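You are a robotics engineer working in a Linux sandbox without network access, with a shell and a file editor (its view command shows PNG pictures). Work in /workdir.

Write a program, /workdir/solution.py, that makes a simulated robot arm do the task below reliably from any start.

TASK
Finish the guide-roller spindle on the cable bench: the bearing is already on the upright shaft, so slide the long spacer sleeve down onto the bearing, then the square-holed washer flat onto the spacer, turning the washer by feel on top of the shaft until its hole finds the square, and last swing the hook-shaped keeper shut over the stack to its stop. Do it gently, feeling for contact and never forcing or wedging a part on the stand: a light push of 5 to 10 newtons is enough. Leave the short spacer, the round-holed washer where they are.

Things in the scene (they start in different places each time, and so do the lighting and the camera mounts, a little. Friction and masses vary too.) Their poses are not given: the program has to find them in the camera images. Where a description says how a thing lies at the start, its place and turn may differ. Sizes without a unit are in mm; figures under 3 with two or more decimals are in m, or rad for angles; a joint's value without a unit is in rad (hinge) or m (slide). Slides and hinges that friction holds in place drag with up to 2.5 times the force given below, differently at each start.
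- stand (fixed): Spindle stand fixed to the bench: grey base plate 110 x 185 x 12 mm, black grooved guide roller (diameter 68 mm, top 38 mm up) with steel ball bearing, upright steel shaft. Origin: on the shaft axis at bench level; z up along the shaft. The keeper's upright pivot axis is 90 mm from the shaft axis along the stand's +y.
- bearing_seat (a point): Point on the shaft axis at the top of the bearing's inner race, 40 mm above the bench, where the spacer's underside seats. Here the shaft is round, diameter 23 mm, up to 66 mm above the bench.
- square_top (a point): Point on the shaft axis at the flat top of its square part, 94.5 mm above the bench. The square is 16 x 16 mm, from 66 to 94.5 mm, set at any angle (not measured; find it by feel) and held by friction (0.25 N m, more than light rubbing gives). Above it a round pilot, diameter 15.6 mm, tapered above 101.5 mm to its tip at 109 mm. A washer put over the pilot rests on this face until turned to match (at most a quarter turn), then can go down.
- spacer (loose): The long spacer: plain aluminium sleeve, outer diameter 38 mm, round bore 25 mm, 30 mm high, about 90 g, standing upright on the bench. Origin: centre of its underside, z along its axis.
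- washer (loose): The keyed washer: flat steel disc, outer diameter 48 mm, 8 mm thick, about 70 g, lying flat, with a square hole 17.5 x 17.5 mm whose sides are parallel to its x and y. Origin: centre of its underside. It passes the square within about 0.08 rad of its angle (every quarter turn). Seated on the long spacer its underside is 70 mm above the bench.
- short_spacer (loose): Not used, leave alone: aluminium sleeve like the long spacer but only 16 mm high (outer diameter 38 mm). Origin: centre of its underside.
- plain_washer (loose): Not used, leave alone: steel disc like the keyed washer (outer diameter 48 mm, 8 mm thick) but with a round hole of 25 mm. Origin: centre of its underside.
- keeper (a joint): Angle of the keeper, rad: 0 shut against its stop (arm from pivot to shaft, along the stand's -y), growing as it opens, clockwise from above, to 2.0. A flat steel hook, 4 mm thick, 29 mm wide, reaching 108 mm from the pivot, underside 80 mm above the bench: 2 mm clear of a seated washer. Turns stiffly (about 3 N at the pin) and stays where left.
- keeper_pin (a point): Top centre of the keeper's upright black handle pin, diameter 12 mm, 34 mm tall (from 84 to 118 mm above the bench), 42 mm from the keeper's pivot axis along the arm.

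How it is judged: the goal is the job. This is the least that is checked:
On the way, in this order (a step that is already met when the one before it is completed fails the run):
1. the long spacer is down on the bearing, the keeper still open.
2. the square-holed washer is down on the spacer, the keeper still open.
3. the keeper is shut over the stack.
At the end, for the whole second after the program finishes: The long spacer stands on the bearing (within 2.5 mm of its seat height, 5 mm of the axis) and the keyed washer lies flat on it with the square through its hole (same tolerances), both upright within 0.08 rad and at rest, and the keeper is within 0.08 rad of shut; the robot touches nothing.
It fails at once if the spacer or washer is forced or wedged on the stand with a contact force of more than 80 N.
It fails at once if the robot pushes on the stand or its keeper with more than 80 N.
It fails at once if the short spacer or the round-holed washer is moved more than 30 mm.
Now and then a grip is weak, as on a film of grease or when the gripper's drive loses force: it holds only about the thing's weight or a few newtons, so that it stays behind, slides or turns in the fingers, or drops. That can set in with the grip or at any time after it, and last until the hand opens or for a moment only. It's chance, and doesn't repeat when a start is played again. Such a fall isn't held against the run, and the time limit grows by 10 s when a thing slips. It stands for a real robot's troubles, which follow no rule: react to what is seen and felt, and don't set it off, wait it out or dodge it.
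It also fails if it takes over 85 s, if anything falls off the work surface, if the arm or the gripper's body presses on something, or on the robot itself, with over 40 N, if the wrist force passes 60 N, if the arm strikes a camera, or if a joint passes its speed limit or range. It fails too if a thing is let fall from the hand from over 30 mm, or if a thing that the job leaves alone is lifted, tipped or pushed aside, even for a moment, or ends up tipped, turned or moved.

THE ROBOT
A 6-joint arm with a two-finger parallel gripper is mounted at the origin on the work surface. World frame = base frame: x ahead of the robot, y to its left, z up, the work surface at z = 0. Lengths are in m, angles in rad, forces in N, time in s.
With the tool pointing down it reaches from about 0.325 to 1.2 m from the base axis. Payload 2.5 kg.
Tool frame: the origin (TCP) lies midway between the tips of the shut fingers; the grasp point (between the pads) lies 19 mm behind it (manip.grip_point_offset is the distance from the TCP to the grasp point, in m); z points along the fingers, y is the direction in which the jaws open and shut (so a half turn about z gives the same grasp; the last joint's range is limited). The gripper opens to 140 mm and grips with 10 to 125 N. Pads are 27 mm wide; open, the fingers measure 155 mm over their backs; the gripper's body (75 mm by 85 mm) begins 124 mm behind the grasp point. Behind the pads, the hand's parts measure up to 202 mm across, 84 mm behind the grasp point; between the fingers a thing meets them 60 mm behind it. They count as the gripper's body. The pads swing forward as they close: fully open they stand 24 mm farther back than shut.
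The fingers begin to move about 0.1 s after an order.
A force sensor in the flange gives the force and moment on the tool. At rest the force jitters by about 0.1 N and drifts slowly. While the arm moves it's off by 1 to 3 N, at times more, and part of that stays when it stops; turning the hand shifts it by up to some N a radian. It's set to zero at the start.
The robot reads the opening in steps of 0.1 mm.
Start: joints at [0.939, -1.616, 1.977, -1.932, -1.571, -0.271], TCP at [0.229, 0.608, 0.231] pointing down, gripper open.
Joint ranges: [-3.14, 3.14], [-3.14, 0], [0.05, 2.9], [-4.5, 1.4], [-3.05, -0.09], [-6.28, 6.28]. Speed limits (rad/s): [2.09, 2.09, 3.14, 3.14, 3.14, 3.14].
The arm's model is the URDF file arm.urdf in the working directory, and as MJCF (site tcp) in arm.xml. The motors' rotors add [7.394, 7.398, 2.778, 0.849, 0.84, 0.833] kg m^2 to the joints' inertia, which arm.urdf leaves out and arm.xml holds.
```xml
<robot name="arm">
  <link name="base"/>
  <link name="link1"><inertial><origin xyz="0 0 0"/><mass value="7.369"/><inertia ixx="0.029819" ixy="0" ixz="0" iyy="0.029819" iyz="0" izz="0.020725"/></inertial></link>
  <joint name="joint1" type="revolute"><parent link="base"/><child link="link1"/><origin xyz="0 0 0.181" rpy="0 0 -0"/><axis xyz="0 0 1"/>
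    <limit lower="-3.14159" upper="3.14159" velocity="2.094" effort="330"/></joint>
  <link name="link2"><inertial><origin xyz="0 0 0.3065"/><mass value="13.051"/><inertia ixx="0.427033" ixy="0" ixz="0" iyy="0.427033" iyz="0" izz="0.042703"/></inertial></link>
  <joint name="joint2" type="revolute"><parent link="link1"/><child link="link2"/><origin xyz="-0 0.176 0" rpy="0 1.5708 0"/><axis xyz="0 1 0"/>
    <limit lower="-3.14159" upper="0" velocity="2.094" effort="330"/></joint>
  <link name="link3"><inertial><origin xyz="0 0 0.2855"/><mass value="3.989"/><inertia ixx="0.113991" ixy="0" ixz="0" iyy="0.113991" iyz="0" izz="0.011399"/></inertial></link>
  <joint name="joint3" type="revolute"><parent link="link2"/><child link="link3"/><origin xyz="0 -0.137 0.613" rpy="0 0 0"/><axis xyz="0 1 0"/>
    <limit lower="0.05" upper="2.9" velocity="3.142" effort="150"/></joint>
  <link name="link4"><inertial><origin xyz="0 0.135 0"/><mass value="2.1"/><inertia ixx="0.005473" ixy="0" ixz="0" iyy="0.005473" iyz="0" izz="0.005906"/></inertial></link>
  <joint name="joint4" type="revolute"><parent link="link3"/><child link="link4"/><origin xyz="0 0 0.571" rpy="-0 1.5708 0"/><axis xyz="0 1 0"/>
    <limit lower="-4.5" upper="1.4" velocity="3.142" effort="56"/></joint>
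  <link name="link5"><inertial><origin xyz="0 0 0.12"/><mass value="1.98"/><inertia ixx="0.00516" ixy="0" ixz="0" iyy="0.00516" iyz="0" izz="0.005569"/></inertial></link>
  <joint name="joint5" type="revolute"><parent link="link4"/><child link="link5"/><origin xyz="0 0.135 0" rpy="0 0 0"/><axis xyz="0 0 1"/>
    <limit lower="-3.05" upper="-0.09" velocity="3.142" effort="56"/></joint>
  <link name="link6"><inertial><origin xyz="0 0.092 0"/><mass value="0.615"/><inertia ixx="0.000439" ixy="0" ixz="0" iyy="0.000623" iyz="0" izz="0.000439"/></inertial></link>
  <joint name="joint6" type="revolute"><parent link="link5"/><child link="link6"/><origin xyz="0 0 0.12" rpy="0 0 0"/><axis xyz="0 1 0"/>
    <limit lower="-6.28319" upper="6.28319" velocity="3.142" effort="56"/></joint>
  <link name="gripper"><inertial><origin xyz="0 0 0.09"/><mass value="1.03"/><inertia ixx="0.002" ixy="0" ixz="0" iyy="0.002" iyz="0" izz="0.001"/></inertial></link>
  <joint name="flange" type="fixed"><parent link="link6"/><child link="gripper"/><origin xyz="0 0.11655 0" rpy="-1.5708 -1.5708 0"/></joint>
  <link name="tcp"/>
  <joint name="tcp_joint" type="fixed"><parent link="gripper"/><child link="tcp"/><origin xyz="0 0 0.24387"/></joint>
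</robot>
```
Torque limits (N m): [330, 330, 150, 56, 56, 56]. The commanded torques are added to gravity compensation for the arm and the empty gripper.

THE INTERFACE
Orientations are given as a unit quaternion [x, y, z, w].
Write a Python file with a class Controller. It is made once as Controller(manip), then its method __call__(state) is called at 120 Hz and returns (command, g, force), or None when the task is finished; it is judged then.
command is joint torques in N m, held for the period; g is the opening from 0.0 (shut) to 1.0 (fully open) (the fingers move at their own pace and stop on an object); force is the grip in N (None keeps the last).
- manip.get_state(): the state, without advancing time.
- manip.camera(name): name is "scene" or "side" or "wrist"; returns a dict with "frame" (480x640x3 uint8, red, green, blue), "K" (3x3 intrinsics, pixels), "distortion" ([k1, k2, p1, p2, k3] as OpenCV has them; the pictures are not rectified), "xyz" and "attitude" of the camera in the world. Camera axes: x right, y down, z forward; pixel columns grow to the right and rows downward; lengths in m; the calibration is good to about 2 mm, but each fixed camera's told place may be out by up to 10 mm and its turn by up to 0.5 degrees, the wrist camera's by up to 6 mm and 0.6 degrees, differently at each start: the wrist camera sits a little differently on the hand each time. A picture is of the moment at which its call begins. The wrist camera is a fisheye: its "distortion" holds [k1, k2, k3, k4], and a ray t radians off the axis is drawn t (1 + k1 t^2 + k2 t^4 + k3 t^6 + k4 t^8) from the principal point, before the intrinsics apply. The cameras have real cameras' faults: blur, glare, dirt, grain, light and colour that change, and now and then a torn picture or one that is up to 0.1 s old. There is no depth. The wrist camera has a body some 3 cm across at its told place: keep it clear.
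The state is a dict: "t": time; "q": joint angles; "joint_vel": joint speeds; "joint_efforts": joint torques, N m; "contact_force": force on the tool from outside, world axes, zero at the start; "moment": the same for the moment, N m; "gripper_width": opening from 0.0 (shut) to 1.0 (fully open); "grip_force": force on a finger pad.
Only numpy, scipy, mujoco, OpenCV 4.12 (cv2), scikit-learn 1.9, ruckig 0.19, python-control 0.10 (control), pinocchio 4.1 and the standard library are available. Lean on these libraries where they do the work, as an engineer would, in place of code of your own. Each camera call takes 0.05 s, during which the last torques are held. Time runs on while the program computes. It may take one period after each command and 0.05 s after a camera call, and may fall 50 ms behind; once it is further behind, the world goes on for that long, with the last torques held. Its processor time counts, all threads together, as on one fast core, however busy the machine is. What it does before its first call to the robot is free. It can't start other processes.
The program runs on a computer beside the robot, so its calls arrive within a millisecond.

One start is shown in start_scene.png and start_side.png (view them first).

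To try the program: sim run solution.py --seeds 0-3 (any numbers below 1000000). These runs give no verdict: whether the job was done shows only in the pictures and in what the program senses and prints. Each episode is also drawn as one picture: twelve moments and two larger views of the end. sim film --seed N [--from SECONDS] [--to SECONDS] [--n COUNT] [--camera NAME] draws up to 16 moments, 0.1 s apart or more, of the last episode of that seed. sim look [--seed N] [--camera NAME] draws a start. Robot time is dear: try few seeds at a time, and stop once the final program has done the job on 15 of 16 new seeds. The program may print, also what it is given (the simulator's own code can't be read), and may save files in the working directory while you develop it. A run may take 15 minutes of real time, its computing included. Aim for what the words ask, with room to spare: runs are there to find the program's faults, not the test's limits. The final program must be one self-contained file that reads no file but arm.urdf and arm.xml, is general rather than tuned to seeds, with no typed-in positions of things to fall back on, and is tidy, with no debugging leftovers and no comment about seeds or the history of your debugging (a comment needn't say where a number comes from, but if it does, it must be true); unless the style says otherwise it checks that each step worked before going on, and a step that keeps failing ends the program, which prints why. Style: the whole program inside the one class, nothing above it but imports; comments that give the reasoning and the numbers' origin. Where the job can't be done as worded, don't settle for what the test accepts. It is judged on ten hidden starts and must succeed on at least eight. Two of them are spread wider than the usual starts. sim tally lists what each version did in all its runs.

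```bash
cd /workdir; ls -la; cat arm.xml; sim --help; nproc
```

View /workdir/start_scene.png

View /workdir/start_side.png

```text
total 1028
drwxr-xr-x  3 agent agent   4096 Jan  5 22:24 .
drwxr-xr-x 23 root  root    4096 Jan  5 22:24 ..
-rw-r--r--  1 agent agent   2862 Jan  1  1970 arm.urdf
-rw-r--r--  1 agent agent   1916 Jan  1  1970 arm.xml
drwxr-xr-x  2 agent agent   4096 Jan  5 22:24 pics
-rw-r--r--  1 agent agent 343241 Jan  1  1970 start_scene.png
-rw-r--r--  1 agent agent 687896 Jan  1  1970 start_side.png
<mujoco model="arm">
  <compiler angle="radian" eulerseq="XYZ"/>
  <worldbody>
    <body name="link1" pos="0 0 0.181" euler="0 0 -0">
      <joint name="joint1" axis="0 0 1" range="-3.14159 3.14159" armature="7.39"/>
      <inertial pos="0 0 0" mass="7.369" fullinertia="0.029819 0.029819 0.020725 0 0 0"/>
      <body name="link2" pos="-0 0.176 0" euler="0 1.5708 0">
        <joint name="joint2" axis="0 1 0" range="-3.14159 0" armature="7.4"/>
        <inertial pos="0 0 0.3065" mass="13.051" fullinertia="0.427033 0.427033 0.042703 0 0 0"/>
        <body name="link3" pos="0 -0.137 0.613" euler="0 0 0">
          <joint name="joint3" axis="0 1 0" range="0.05 2.9" armature="2.78"/>
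          <inertial pos="0 0 0.2855" mass="3.989" fullinertia="0.113991 0.113991 0.011399 0 0 0"/>
          <body name="link4" pos="0 0 0.571" euler="-0 1.5708 0">
            <joint name="joint4" axis="0 1 0" range="-4.5 1.4" armature="0.849"/>
            <inertial pos="0 0.135 0" mass="2.1" fullinertia="0.005473 0.005473 0.005906 0 0 0"/>
            <body name="link5" pos="0 0.135 0" euler="0 0 0">
              <joint name="joint5" axis="0 0 1" range="-3.05 -0.09" armature="0.84"/>
              <inertial pos="0 0 0.12" mass="1.98" fullinertia="0.00516 0.00516 0.005569 0 0 0"/>
              <body name="link6" pos="0 0 0.12" euler="0 0 0">
                <joint name="joint6" axis="0 1 0" range="-6.28319 6.28319" armature="0.833"/>
                <inertial pos="0 0.092 0" mass="0.615" fullinertia="0.000439 0.000623 0.000439 0 0 0"/>
                <body name="gripper" pos="0 0.11655 0" euler="-1.5708 -1.5708 0">
                  <inertial pos="0 0 0.090" mass="1.03" diaginertia="0.002 0.002 0.001"/>
                  <site name="tcp" pos="0 0 0.24387"/>
                </body>
              </body>
            </body>
          </body>
        </body>
      </body>
    </body>
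  </worldbody>
</mujoco>usage: sim [-h] {run,look,film,tally} ...

positional arguments:
  {run,look,film,tally}

options:
  -h, --help            show this help message and exit
4
```

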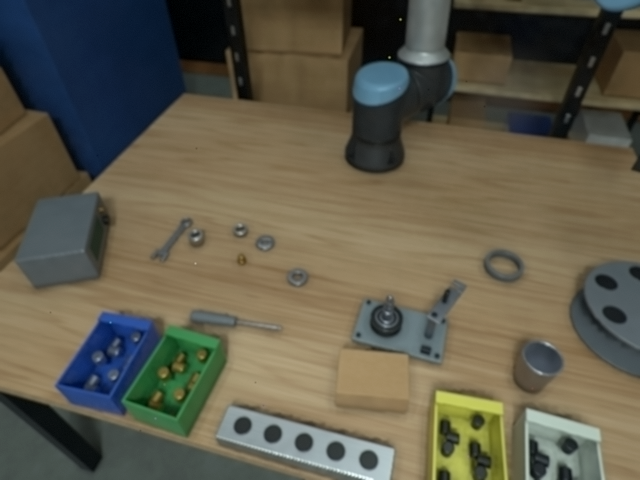

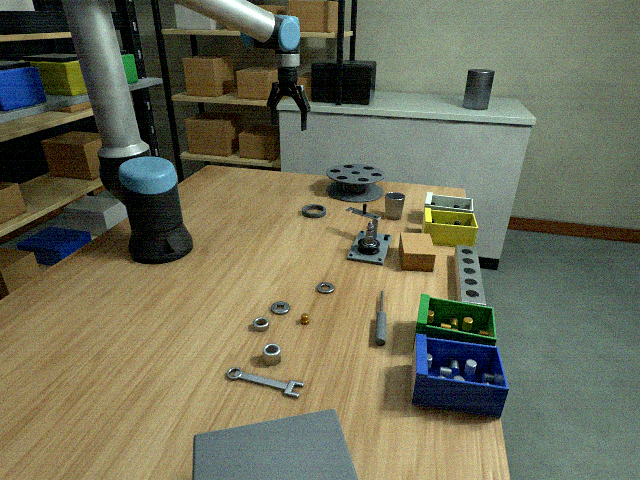

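```bash
cd /workdir; for c in run look film tally; do sim $c --help; done; for s in 1 2 3 4 5 6; do sim look --seed $s --camera scene; done; sim look --seed 1 --camera wrist; ls pics
```

```text
usage: sim run [-h] [--seeds SEEDS] [--film] program

positional arguments:
  program

options:
  -h, --help     show this help message and exit
  --seeds SEEDS
  --film
usage: sim look [-h] [--seed SEED] [--camera CAMERA]

options:
  -h, --help       show this help message and exit
  --seed SEED
  --camera CAMERA
usage: sim film [-h] [--seed SEED] [--from START] [--to STOP] [--n N]
                [--camera CAMERA]

options:
  -h, --help       show this help message and exit
  --seed SEED
  --from START
  --to STOP
  --n N
  --camera CAMERA
usage: sim tally [-h] [program]

positional arguments:
  program

options:
  -h, --help  show this help message and exit
picture: /workdir/pics/look_1.png
picture: /workdir/pics/look_2.png
picture: /workdir/pics/look_3.png
picture: /workdir/pics/look_4.png
picture: /workdir/pics/look_5.png
picture: /workdir/pics/look_6.png
picture: /workdir/pics/look_7.png
look_1.png
look_2.png
look_3.png
look_4.png
look_5.png
look_6.png
look_7.png
```

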